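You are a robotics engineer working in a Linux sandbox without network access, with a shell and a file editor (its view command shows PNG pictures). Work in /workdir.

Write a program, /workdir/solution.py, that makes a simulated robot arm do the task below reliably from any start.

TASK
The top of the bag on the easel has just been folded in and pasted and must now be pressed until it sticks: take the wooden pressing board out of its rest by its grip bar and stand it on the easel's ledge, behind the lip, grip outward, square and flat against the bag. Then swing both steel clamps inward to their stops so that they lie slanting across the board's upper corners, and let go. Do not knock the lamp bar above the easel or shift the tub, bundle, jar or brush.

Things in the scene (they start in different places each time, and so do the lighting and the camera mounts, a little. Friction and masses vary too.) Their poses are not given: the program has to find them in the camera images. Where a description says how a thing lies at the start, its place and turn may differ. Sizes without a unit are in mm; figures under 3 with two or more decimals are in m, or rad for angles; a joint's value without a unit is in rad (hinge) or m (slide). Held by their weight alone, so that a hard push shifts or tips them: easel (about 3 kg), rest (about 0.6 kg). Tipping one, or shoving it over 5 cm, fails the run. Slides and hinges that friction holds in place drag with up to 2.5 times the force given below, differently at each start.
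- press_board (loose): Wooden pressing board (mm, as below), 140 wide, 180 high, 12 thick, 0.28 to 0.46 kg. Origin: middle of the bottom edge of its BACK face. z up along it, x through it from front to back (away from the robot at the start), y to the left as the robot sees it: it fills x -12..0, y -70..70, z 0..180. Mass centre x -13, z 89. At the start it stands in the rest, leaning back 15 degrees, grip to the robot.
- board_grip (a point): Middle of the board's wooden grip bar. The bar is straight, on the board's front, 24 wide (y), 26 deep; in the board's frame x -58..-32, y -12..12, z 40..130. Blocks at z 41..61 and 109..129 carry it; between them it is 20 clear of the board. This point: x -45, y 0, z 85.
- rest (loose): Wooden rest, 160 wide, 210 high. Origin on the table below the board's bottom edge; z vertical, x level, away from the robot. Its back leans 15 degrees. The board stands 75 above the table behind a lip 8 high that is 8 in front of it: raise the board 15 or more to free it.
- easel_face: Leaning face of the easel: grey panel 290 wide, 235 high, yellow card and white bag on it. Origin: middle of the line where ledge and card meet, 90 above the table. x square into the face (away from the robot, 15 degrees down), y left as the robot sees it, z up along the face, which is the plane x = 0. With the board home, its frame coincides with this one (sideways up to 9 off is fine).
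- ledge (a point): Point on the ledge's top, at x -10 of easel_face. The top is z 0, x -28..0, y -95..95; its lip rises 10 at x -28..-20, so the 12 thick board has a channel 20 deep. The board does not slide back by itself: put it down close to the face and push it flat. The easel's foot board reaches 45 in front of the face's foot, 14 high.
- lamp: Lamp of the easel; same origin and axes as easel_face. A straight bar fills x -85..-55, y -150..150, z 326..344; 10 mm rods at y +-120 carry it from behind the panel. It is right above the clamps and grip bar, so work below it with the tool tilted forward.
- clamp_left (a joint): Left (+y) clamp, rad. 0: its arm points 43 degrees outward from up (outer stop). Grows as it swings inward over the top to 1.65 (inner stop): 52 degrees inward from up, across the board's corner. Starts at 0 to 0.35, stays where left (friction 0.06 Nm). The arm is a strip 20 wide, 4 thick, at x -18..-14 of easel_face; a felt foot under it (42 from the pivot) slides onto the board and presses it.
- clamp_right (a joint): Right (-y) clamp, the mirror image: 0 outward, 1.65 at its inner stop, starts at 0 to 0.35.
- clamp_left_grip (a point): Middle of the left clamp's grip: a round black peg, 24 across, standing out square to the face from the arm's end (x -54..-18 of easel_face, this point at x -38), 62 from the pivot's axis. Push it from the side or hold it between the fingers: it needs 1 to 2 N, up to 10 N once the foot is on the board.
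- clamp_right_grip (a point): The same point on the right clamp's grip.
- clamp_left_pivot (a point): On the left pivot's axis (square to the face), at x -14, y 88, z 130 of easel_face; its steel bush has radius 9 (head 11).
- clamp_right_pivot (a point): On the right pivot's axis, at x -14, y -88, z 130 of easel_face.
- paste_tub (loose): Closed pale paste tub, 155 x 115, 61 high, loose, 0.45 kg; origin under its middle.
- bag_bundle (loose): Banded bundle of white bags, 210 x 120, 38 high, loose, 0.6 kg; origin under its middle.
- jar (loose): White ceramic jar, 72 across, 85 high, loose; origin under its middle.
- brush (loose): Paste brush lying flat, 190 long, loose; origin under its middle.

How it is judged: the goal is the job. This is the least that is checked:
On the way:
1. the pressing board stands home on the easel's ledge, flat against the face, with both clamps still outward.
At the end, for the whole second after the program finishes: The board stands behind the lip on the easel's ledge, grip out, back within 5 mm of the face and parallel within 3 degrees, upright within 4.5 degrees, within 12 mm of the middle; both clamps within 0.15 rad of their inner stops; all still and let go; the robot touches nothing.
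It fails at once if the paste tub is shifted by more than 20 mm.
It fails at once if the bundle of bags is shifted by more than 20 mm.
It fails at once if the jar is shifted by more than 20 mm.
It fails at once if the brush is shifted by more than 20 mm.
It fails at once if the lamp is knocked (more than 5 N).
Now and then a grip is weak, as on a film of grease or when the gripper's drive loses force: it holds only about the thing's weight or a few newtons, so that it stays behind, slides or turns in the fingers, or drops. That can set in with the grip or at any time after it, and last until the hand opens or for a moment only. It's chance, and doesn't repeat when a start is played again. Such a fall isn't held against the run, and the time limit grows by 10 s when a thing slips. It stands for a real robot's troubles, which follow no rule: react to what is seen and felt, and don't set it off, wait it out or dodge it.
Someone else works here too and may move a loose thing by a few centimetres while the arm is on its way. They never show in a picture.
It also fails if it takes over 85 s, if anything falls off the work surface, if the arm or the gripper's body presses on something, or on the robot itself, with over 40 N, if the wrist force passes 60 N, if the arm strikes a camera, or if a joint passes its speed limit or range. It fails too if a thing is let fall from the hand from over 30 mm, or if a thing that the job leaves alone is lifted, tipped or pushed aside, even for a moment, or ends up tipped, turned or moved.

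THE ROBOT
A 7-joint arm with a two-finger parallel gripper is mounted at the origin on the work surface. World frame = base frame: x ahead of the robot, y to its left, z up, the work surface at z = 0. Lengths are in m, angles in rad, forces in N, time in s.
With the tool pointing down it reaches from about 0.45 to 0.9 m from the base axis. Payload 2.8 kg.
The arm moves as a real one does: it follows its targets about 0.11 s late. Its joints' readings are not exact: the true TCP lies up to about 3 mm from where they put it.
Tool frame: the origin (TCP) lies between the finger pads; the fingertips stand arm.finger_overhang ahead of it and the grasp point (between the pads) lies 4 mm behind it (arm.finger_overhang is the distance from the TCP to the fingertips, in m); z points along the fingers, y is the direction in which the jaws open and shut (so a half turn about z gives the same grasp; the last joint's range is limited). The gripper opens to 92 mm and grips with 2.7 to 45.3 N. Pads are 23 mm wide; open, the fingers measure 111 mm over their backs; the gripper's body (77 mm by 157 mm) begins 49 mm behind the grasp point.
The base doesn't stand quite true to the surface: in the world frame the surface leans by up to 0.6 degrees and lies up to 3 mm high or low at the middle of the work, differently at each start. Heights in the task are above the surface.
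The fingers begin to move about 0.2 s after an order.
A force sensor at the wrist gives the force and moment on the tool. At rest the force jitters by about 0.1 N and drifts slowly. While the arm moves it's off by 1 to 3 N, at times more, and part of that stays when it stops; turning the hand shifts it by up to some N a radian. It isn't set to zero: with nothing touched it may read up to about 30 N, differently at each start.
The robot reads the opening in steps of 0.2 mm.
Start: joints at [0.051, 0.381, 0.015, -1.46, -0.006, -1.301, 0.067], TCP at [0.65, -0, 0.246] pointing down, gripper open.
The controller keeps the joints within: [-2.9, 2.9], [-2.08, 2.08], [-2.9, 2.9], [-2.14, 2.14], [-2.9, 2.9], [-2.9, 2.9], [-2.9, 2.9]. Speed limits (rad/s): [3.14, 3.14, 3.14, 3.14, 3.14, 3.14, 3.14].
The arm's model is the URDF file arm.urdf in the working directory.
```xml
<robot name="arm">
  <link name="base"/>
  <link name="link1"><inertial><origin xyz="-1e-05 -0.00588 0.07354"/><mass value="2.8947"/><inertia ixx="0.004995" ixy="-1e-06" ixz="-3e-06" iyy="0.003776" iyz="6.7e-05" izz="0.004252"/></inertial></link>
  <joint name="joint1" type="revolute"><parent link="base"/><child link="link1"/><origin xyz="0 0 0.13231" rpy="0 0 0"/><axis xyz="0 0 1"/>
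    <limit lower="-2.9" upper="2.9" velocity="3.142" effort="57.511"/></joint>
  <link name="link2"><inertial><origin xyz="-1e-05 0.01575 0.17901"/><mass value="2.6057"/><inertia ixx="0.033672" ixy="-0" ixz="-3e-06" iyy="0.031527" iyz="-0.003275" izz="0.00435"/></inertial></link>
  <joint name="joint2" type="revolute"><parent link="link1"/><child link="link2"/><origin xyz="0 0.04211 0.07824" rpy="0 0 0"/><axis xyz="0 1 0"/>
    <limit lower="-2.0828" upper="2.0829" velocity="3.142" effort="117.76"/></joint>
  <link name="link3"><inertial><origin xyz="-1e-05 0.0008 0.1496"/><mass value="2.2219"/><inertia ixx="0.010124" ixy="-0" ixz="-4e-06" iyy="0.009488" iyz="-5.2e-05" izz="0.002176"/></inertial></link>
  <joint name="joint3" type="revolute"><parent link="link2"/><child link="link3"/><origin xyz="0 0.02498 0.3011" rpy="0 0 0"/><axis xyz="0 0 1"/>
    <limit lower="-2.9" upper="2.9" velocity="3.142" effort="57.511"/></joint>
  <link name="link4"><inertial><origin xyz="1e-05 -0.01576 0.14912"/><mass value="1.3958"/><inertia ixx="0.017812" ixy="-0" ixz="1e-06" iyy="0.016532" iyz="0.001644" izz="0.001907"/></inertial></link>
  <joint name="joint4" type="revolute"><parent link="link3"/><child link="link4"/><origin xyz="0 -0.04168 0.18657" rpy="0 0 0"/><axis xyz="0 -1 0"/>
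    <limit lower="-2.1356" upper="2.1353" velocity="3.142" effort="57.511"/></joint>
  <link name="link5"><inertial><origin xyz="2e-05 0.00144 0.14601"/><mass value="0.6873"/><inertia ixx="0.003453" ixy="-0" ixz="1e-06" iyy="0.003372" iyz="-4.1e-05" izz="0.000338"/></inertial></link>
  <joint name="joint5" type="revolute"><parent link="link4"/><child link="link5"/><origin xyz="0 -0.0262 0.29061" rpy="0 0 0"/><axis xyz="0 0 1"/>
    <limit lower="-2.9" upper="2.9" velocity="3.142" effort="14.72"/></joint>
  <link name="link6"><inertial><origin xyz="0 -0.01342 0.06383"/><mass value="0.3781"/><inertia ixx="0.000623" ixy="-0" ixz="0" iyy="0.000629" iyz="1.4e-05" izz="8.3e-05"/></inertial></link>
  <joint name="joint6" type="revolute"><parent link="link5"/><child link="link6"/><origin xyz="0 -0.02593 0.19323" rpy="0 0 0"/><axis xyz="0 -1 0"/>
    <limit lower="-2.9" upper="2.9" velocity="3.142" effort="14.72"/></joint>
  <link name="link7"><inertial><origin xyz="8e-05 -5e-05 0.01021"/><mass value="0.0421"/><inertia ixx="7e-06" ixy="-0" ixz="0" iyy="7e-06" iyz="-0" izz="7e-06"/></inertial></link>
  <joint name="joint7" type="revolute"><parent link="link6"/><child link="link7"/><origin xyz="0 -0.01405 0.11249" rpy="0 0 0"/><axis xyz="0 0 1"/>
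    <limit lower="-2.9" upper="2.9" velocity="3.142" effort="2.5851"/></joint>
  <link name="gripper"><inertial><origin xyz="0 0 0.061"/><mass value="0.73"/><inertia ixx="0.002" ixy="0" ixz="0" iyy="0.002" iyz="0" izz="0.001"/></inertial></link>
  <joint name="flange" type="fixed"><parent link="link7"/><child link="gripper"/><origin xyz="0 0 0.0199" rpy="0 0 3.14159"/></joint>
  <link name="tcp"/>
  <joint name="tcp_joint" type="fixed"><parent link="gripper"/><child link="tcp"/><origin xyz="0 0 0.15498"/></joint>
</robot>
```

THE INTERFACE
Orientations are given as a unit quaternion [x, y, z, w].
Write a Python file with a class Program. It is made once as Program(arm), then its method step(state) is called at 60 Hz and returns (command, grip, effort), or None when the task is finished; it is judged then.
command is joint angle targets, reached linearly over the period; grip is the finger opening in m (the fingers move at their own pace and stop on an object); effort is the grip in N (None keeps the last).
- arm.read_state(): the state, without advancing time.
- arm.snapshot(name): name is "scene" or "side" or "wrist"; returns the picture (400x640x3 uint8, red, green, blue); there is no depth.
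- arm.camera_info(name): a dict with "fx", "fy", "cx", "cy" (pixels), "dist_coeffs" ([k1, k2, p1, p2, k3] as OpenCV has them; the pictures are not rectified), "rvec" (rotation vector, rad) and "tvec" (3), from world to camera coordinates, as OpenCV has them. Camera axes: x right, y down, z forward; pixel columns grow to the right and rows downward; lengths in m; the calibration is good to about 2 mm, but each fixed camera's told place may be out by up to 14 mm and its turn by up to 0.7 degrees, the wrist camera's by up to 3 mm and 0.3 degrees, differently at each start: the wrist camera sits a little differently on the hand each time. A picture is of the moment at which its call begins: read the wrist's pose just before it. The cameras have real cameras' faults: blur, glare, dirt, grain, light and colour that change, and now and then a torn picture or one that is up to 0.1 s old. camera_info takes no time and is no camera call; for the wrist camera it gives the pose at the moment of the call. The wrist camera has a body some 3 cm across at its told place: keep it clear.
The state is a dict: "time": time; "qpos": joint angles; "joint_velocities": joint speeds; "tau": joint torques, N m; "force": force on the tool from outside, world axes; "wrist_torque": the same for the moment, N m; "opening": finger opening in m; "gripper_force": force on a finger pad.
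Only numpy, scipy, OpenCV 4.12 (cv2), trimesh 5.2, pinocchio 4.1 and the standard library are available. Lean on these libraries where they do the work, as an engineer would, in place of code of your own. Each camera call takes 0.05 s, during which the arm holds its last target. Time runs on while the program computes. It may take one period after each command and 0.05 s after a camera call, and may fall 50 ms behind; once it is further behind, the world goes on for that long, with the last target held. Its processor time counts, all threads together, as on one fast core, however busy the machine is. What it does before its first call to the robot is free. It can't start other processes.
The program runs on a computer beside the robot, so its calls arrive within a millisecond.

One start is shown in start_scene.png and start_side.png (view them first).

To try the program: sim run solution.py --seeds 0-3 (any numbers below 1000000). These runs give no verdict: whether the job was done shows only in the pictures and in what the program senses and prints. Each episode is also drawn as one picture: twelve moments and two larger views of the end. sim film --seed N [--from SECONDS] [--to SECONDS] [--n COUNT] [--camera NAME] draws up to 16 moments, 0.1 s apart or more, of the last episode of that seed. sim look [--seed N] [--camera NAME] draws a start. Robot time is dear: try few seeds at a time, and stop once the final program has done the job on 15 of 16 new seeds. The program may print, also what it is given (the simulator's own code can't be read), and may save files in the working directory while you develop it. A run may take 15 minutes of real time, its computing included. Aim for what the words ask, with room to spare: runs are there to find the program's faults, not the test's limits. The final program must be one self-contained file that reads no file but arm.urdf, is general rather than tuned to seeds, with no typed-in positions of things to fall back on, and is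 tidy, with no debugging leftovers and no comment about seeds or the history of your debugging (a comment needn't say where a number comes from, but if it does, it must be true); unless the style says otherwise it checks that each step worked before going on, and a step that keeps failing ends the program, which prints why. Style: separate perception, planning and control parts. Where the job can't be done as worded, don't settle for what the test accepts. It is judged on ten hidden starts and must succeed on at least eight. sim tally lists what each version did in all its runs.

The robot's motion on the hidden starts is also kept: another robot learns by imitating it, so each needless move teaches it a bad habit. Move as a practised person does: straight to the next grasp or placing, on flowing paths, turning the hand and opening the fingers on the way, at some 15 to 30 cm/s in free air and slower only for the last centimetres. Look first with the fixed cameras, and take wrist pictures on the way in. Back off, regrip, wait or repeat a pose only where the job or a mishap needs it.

```bash
cd /workdir; ls -la; sim --help; nproc; python3 -V; cat arm.urdf | head -5
```

View /workdir/start_scene.png

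View /workdir/start_side.png

```text
total 572
drwxr-xr-x  3 agent agent   4096 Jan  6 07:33 .
drwxr-xr-x 23 root  root    4096 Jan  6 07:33 ..
-rw-r--r--  1 agent agent   3458 Jan  1  1970 arm.urdf
drwxr-xr-x  2 agent agent   4096 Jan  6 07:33 pics
-rw-r--r--  1 agent agent 250760 Jan  1  1970 start_scene.png
-rw-r--r--  1 agent agent 314494 Jan  1  1970 start_side.png
usage: sim [-h] {run,look,film,tally} ...

positional arguments:
  {run,look,film,tally}

options:
  -h, --help            show this help message and exit
4
Python 3.13.15
<robot name="arm">
  <link name="base"/>
  <link name="link1"><inertial><origin xyz="-1e-05 -0.00588 0.07354"/><mass value="2.8947"/><inertia ixx="0.004995" ixy="-1e-06" ixz="-3e-06" iyy="0.003776" iyz="6.7e-05" izz="0.004252"/></inertial></link>
  <joint name="joint1" type="revolute"><parent link="base"/><child link="link1"/><origin xyz="0 0 0.13231" rpy="0 0 0"/><axis xyz="0 0 1"/>
    <limit lower="-2.9" upper="2.9" velocity="3.142" effort="57.511"/></joint>
```

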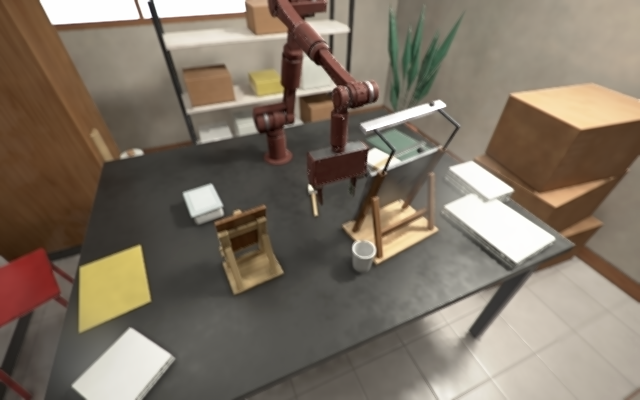

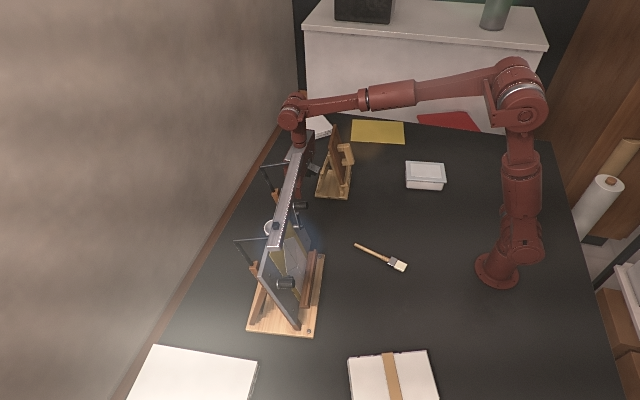

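```bash
cd /workdir; for c in run look film tally; do sim $c --help; done; ls pics; for s in 0 1 2 3; do sim look --seed $s; done; sim look --seed 0 --camera wrist; ls pics
```

```text
usage: sim run [-h] [--seeds SEEDS] [--film] program

positional arguments:
  program

options:
  -h, --help     show this help message and exit
  --seeds SEEDS
  --film
usage: sim look [-h] [--seed SEED] [--camera CAMERA]

options:
  -h, --help       show this help message and exit
  --seed SEED
  --camera CAMERA
usage: sim film [-h] [--seed SEED] [--from START] [--to STOP] [--n N]
                [--camera CAMERA]

options:
  -h, --help       show this help message and exit
  --seed SEED
  --from START
  --to STOP
  --n N
  --camera CAMERA
usage: sim tally [-h] [program]

positional arguments:
  program

options:
  -h, --help  show this help message and exit
picture: /workdir/pics/look_1.png
picture: /workdir/pics/look_2.png
picture: /workdir/pics/look_3.png
picture: /workdir/pics/look_4.png
picture: /workdir/pics/look_5.png
look_1.png
look_2.png
look_3.png
look_4.png
look_5.png
```

```bash
cd /workdir; python3 -c "
import cv2
for i in range(1,6): print(cv2.imread(f'pics/look_{i}.png').shape)"
```

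View /workdir/pics/look_1.png

View /workdir/pics/look_5.png

```text
(400, 640, 3)
(400, 640, 3)
(400, 640, 3)
(400, 640, 3)
(400, 640, 3)
```

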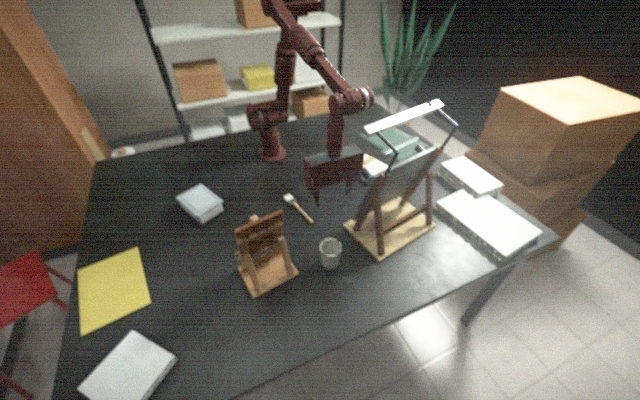

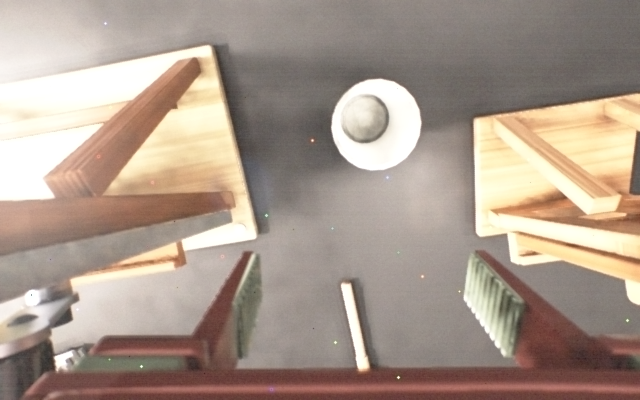

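```bash
cd /workdir; mkdir -p dev data; cat > dev/dump.py <<'E'
import numpy as np, pickle, time, os
class Program:
    def __init__(s, arm):
        s.arm=arm
        print([a for a in dir(arm) if not a.startswith('_')], arm.finger_overhang)
    def step(s, st):
        d={'st':st}
        for c in ('scene','side','wrist'):
            d[c]=(s.arm.camera_info(c), s.arm.snapshot(c))
            print(c,d[c][0])
        print(st)
        n=len([f for f in os.listdir('/workdir/data') if f.startswith('start')])
        pickle.dump(d,open(f'/workdir/data/start_{time.time():.3f}.pkl','wb'))
        return None
E
sim run dev/dump.py --seeds 0-1; ls data pics
for s in 4 5 6 7 8 9 10 11; do sim look --seed $s; done;for s in 0 1 2 3 4 5 6 7 8 9 10 11; do sim look --seed $s --camera side; done
```

```text
seed 0: ran (1.45 s)
  peaks (forces smoothed over 0.04 s; joint_speed as a share of its limit): {'wrist_N': 0.09, 'joint_speed': 0.0}
  printed:
    ['Unreachable', 'camera_info', 'finger_overhang', 'read_state', 'snapshot'] 0.008
    scene {'fx': 290.55555555555554, 'fy': 290.55555555555554, 'cx': 319.77777777777777, 'cy': 199.77777777777777, 'dist_coeffs': array([0., 0., 0., 0., 0.]), 'rvec': array([ 1.99900403,  1.28418113, -0.553747  ]), 'tvec': array([-0.24235767, -0.2097859 ,  1.46244838])}
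    side {'fx': 360.09444444444443, 'fy': 359.6388888888889, 'cx': 323.3777777777778, 'cy': 199.73888888888888, 'dist_coeffs': array([-0.0562 ,  0.06441,  0.0006 ,  0.00081, -0.02084]), 'rvec': array([ 0.40587157, -2.79991025,  1.14549682]), 'tvec': array([0.5476061 , 0.2431954 , 1.15375491])}
    wrist {'fx': 359.0111111111111, 'fy': 359.52222222222224, 'cx': 319.5, 'cy': 199.5, 'dist_coeffs': array([-0.06062,  0.06   ,  0.     ,  0.     ,  0.     ]), 'rvec': array([-2.06935961,  2.05958141,  0.30957476]), 'tvec': array([0.02007811, 0.58525299, 0.57445707])}
    {'time': 0.0, 'qpos': array([ 0.05325061,  0.38369822,  0.01769675, -1.46000109, -0.00310931,
           -1.2982992 ,  0.06800996]), 'joint_velocities': array([ 0.00130345, -0.00044889,  0.0013226 ,  0.00087215,  0.00346766,
            0.0010146 , -0.00075495]), 'tau': array([-1.25271943e-01, -2.10197458e+01, -1.11435318e+00,  1.20306120e+01,
           -5.33383394e-01, -1.39682799e-02,  1.40604096e-02]), 'force': array([  8.51160159,  16.43537285, -27.53410147]), 'wrist_torque': array([ 0.29393031, -0.22014733, -0.04337725]), 'gripper_force': 0.0, 'opening': 0.091635}
seed 1: ran (1.45 s)
  peaks (forces smoothed over 0.04 s; joint_speed as a share of its limit): {'wrist_N': 0.01, 'joint_speed': 0.0}
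  printed:
    ['Unreachable', 'camera_info', 'finger_overhang', 'read_state', 'snapshot'] 0.008
    scene {'fx': 290.55555555555554, 'fy': 290.55555555555554, 'cx': 319.77777777777777, 'cy': 199.77777777777777, 'dist_coeffs': array([0., 0., 0., 0., 0.]), 'rvec': array([ 1.98776212,  1.23324436, -0.56319275]), 'tvec': array([-0.26709396, -0.20348137,  1.44355381])}
    side {'fx': 360.09444444444443, 'fy': 359.6388888888889, 'cx': 323.3777777777778, 'cy': 199.73888888888888, 'dist_coeffs': array([-0.0562 ,  0.06441,  0.0006 ,  0.00081, -0.02084]), 'rvec': array([ 0.34018666, -2.8025192 ,  1.14495918]), 'tvec': array([0.5570021 , 0.21676455, 1.17803201])}
    wrist {'fx': 359.0111111111111, 'fy': 359.52222222222224, 'cx': 319.5, 'cy': 199.5, 'dist_coeffs': array([-0.06062,  0.06   ,  0.     ,  0.     ,  0.     ]), 'rvec': array([-2.06598023,  2.06115822,  0.30690943]), 'tvec': array([0.01817459, 0.58532361, 0.57452476])}
    {'time': 0.0, 'qpos': array([ 0.05040923,  0.3836913 ,  0.01770869, -1.45999529, -0.00583919,
           -1.29836571,  0.06797342]), 'joint_velocities': array([-6.66103291e-04, -2.69930300e-05,  8.86396599e-04,  1.01457496e-03,
            4.10788576e-04, -4.80442447e-04,  4.80154128e-05]), 'tau': array([-1.02264750e-01, -2.08205359e+01, -9.46623116e-01,  1.20728823e+01,
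           -8.19424720e-01,  2.88664233e-03,  6.33117144e-03]), 'force': array([  2.46851667, -15.6140804 ,  -7.09857697]), 'wrist_torque': array([-0.04138385,  0.08866269, -0.23385297]), 'gripper_force': 0.0, 'opening': 0.091635}
2 run
data:
start_1799220891.556.pkl
start_1799220891.777.pkl

pics:
look_1.png
look_2.png
look_3.png
look_4.png
look_5.png
picture: /workdir/pics/look_6.png
picture: /workdir/pics/look_7.png
picture: /workdir/pics/look_8.png
picture: /workdir/pics/look_9.png
picture: /workdir/pics/look_10.png
picture: /workdir/pics/look_11.png
picture: /workdir/pics/look_12.png
picture: /workdir/pics/look_13.png
picture: /workdir/pics/look_14.png
picture: /workdir/pics/look_15.png
picture: /workdir/pics/look_16.png
picture: /workdir/pics/look_17.png
picture: /workdir/pics/look_18.png
picture: /workdir/pics/look_19.png
picture: /workdir/pics/look_20.png
picture: /workdir/pics/look_21.png
picture: /workdir/pics/look_22.png
picture: /workdir/pics/look_23.png
picture: /workdir/pics/look_24.png
picture: /workdir/pics/look_25.png
```

```bash
cd /workdir; cat > dev/mont.py <<'E'
import cv2,numpy as np,sys
def mont(ims,cols,out):
    ims=list(ims)
    while len(ims)%cols: ims.append(np.zeros_like(ims[0]))
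    cv2.imwrite(out,np.vstack([np.hstack(ims[i:i+cols]) for i in range(0,len(ims),cols)]))
E
python3 -c "
import sys;sys.path.insert(0,'dev')
from mont import *
mont([cv2.imread(f'pics/look_{i}.png') for i in [1,2,3,4,6,7,8,9,10,11,12,13]],3,'pics/a.png')
mont([cv2.imread(f'pics/look_{i}.png') for i in range(14,26)],3,'pics/b.png')"
```

View /workdir/pics/a.png

View /workdir/pics/b.png

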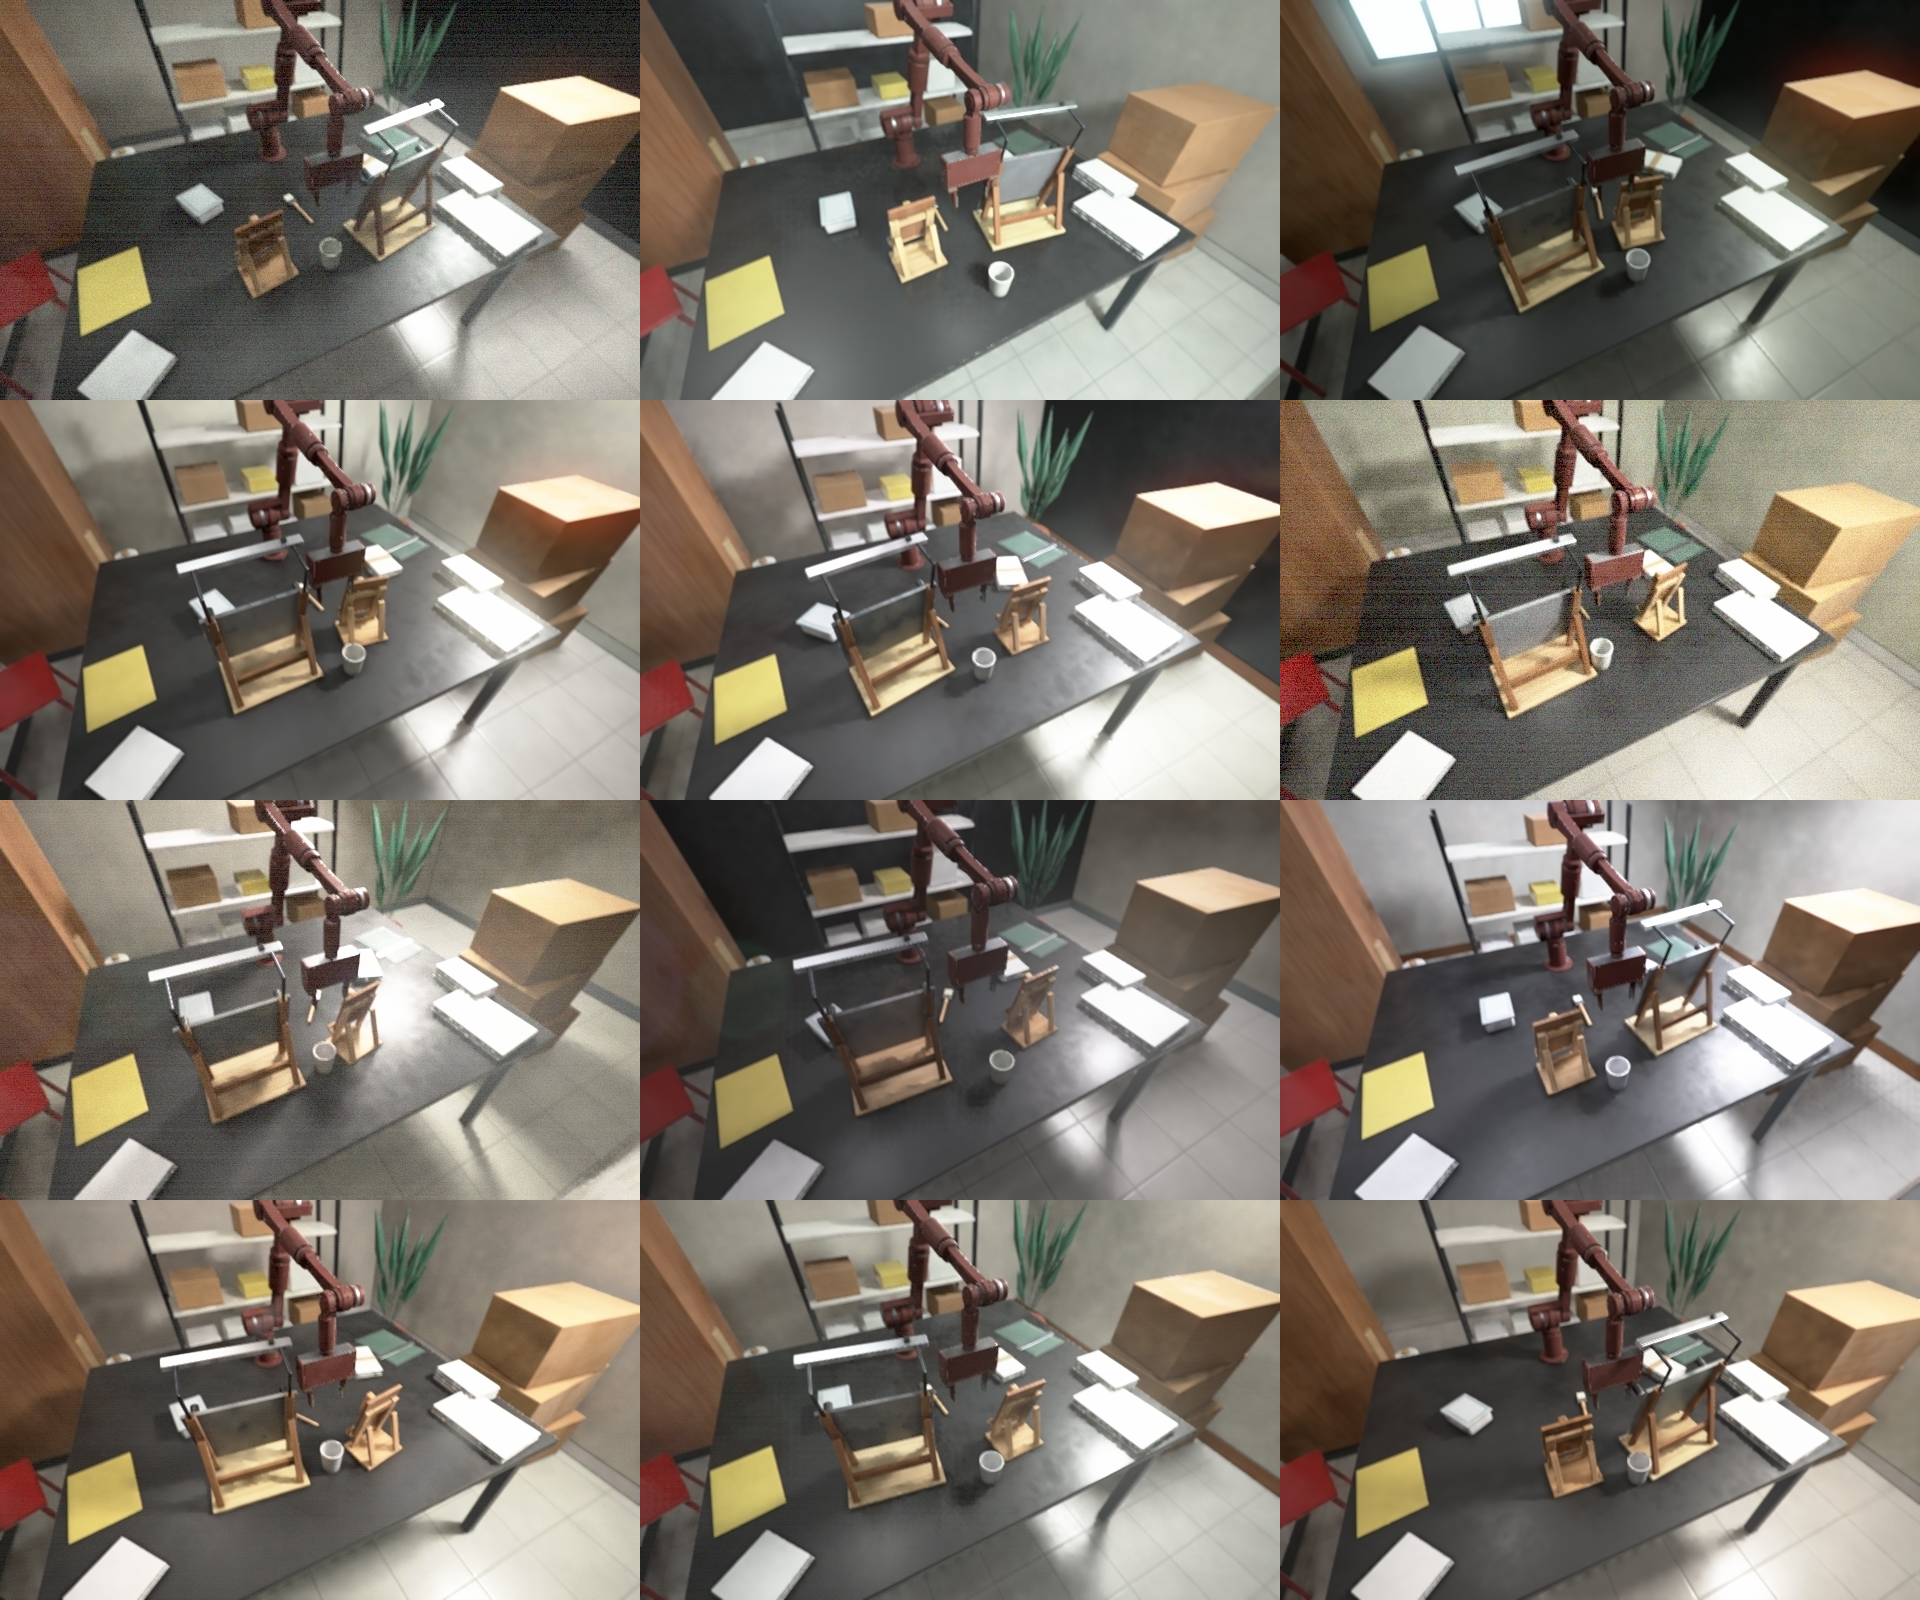

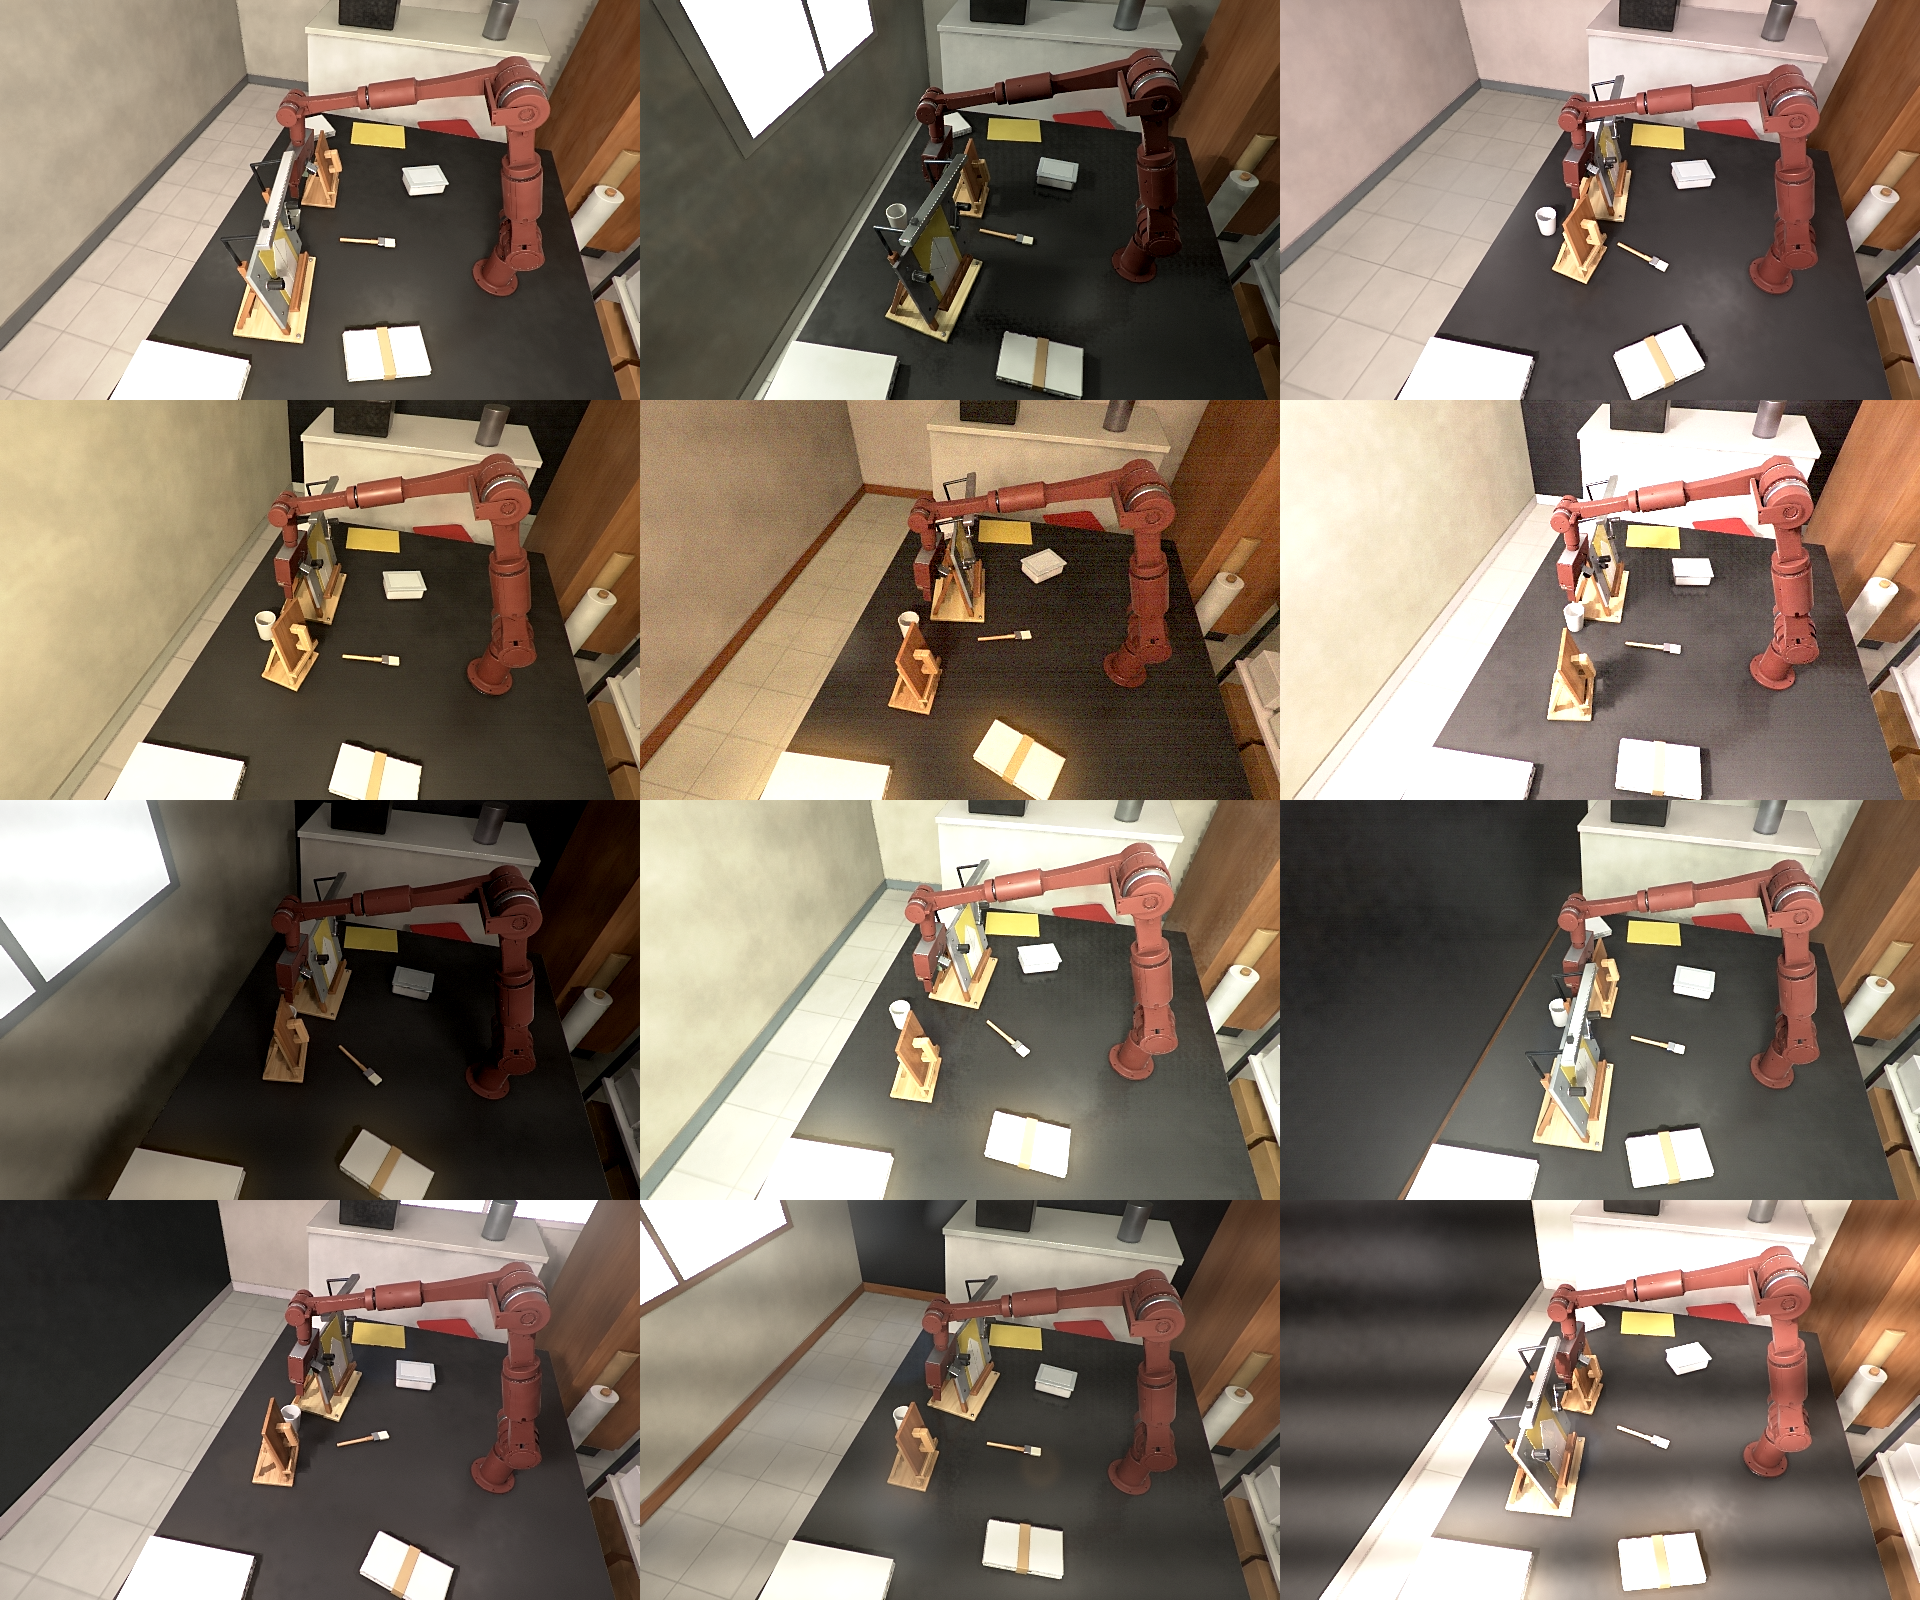

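```bash
cd /workdir; cat > dev/g.py <<'E'
import pickle,glob,numpy as np,cv2,pinocchio as pin
np.set_printoptions(precision=4,suppress=True)
m=pin.buildModelFromUrdf('arm.urdf');d=m.createData();f=m.getFrameId('tcp')
for k,p in enumerate(sorted(glob.glob('data/start*'))):
    D=pickle.load(open(p,'rb'))
    pin.framesForwardKinematics(m,d,D['st']['qpos']);T=d.oMf[f].homogeneous;print(T)
    for c in('scene','side','wrist'):
        i=D[c][0];R=cv2.Rodrigues(i['rvec'])[0];C=np.eye(4);C[:3,:3]=R.T;C[:3,3]=-R.T@i['tvec'];print(c,C[:3,3])
    print(np.linalg.inv(T)@C)
    # top-down
    out=[]
    for c in ('scene','side'):
        i,im=D[c]
        X,Y=np.meshgrid(np.arange(1.0,0.2,-.001),np.arange(.6,-.6,-.001),indexing='ij')
        P=np.stack([X,Y,0*X+.012],-1).reshape(-1,3)
        K=np.array([[i['fx'],0,i['cx']],[0,i['fy'],i['cy']],[0,0,1]])
        uv=cv2.projectPoints(P,i['rvec'],i['tvec'],K,i['dist_coeffs'])[0].reshape(*X.shape,2).astype('f4')
        o=cv2.remap(im[...,::-1].copy(),uv,None,cv2.INTER_CUBIC);o[::100]=(0,255,0);o[:,::100]=(0,255,0)
        out.append(o)
    cv2.imwrite(f'pics/top{k}.png',np.vstack(out))
E
python3 dev/g.py
```

View /workdir/pics/top0.png

```text
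[[ 1.      0.0025 -0.0006  0.6508]
 [ 0.0025 -1.      0.0036  0.0034]
 [-0.0006 -0.0036 -1.      0.2444]
 [ 0.      0.      0.      1.    ]]
scene [ 1.2075 -0.3034  0.8315]
side [0.3678 0.7645 0.9851]
wrist [0.7267 0.0216 0.3799]
[[ 0.0017 -0.9571 -0.2897  0.0758]
 [ 1.      0.0017  0.0002 -0.0185]
 [ 0.0002 -0.2897  0.9571 -0.1355]
 [ 0.      0.      0.      1.    ]]
[[ 1.      0.0004 -0.0005  0.6509]
 [ 0.0004 -1.      0.001   0.0008]
 [-0.0005 -0.001  -1.      0.2445]
 [ 0.      0.      0.      1.    ]]
scene [ 1.2201 -0.3174  0.7793]
side [0.3757 0.784  0.9945]
wrist [0.7268 0.0193 0.38  ]
[[ 0.0017 -0.9571 -0.2897  0.0758]
 [ 1.      0.0017  0.0003 -0.0185]
 [ 0.0002 -0.2897  0.9571 -0.1355]
 [ 0.      0.      0.      1.    ]]
```

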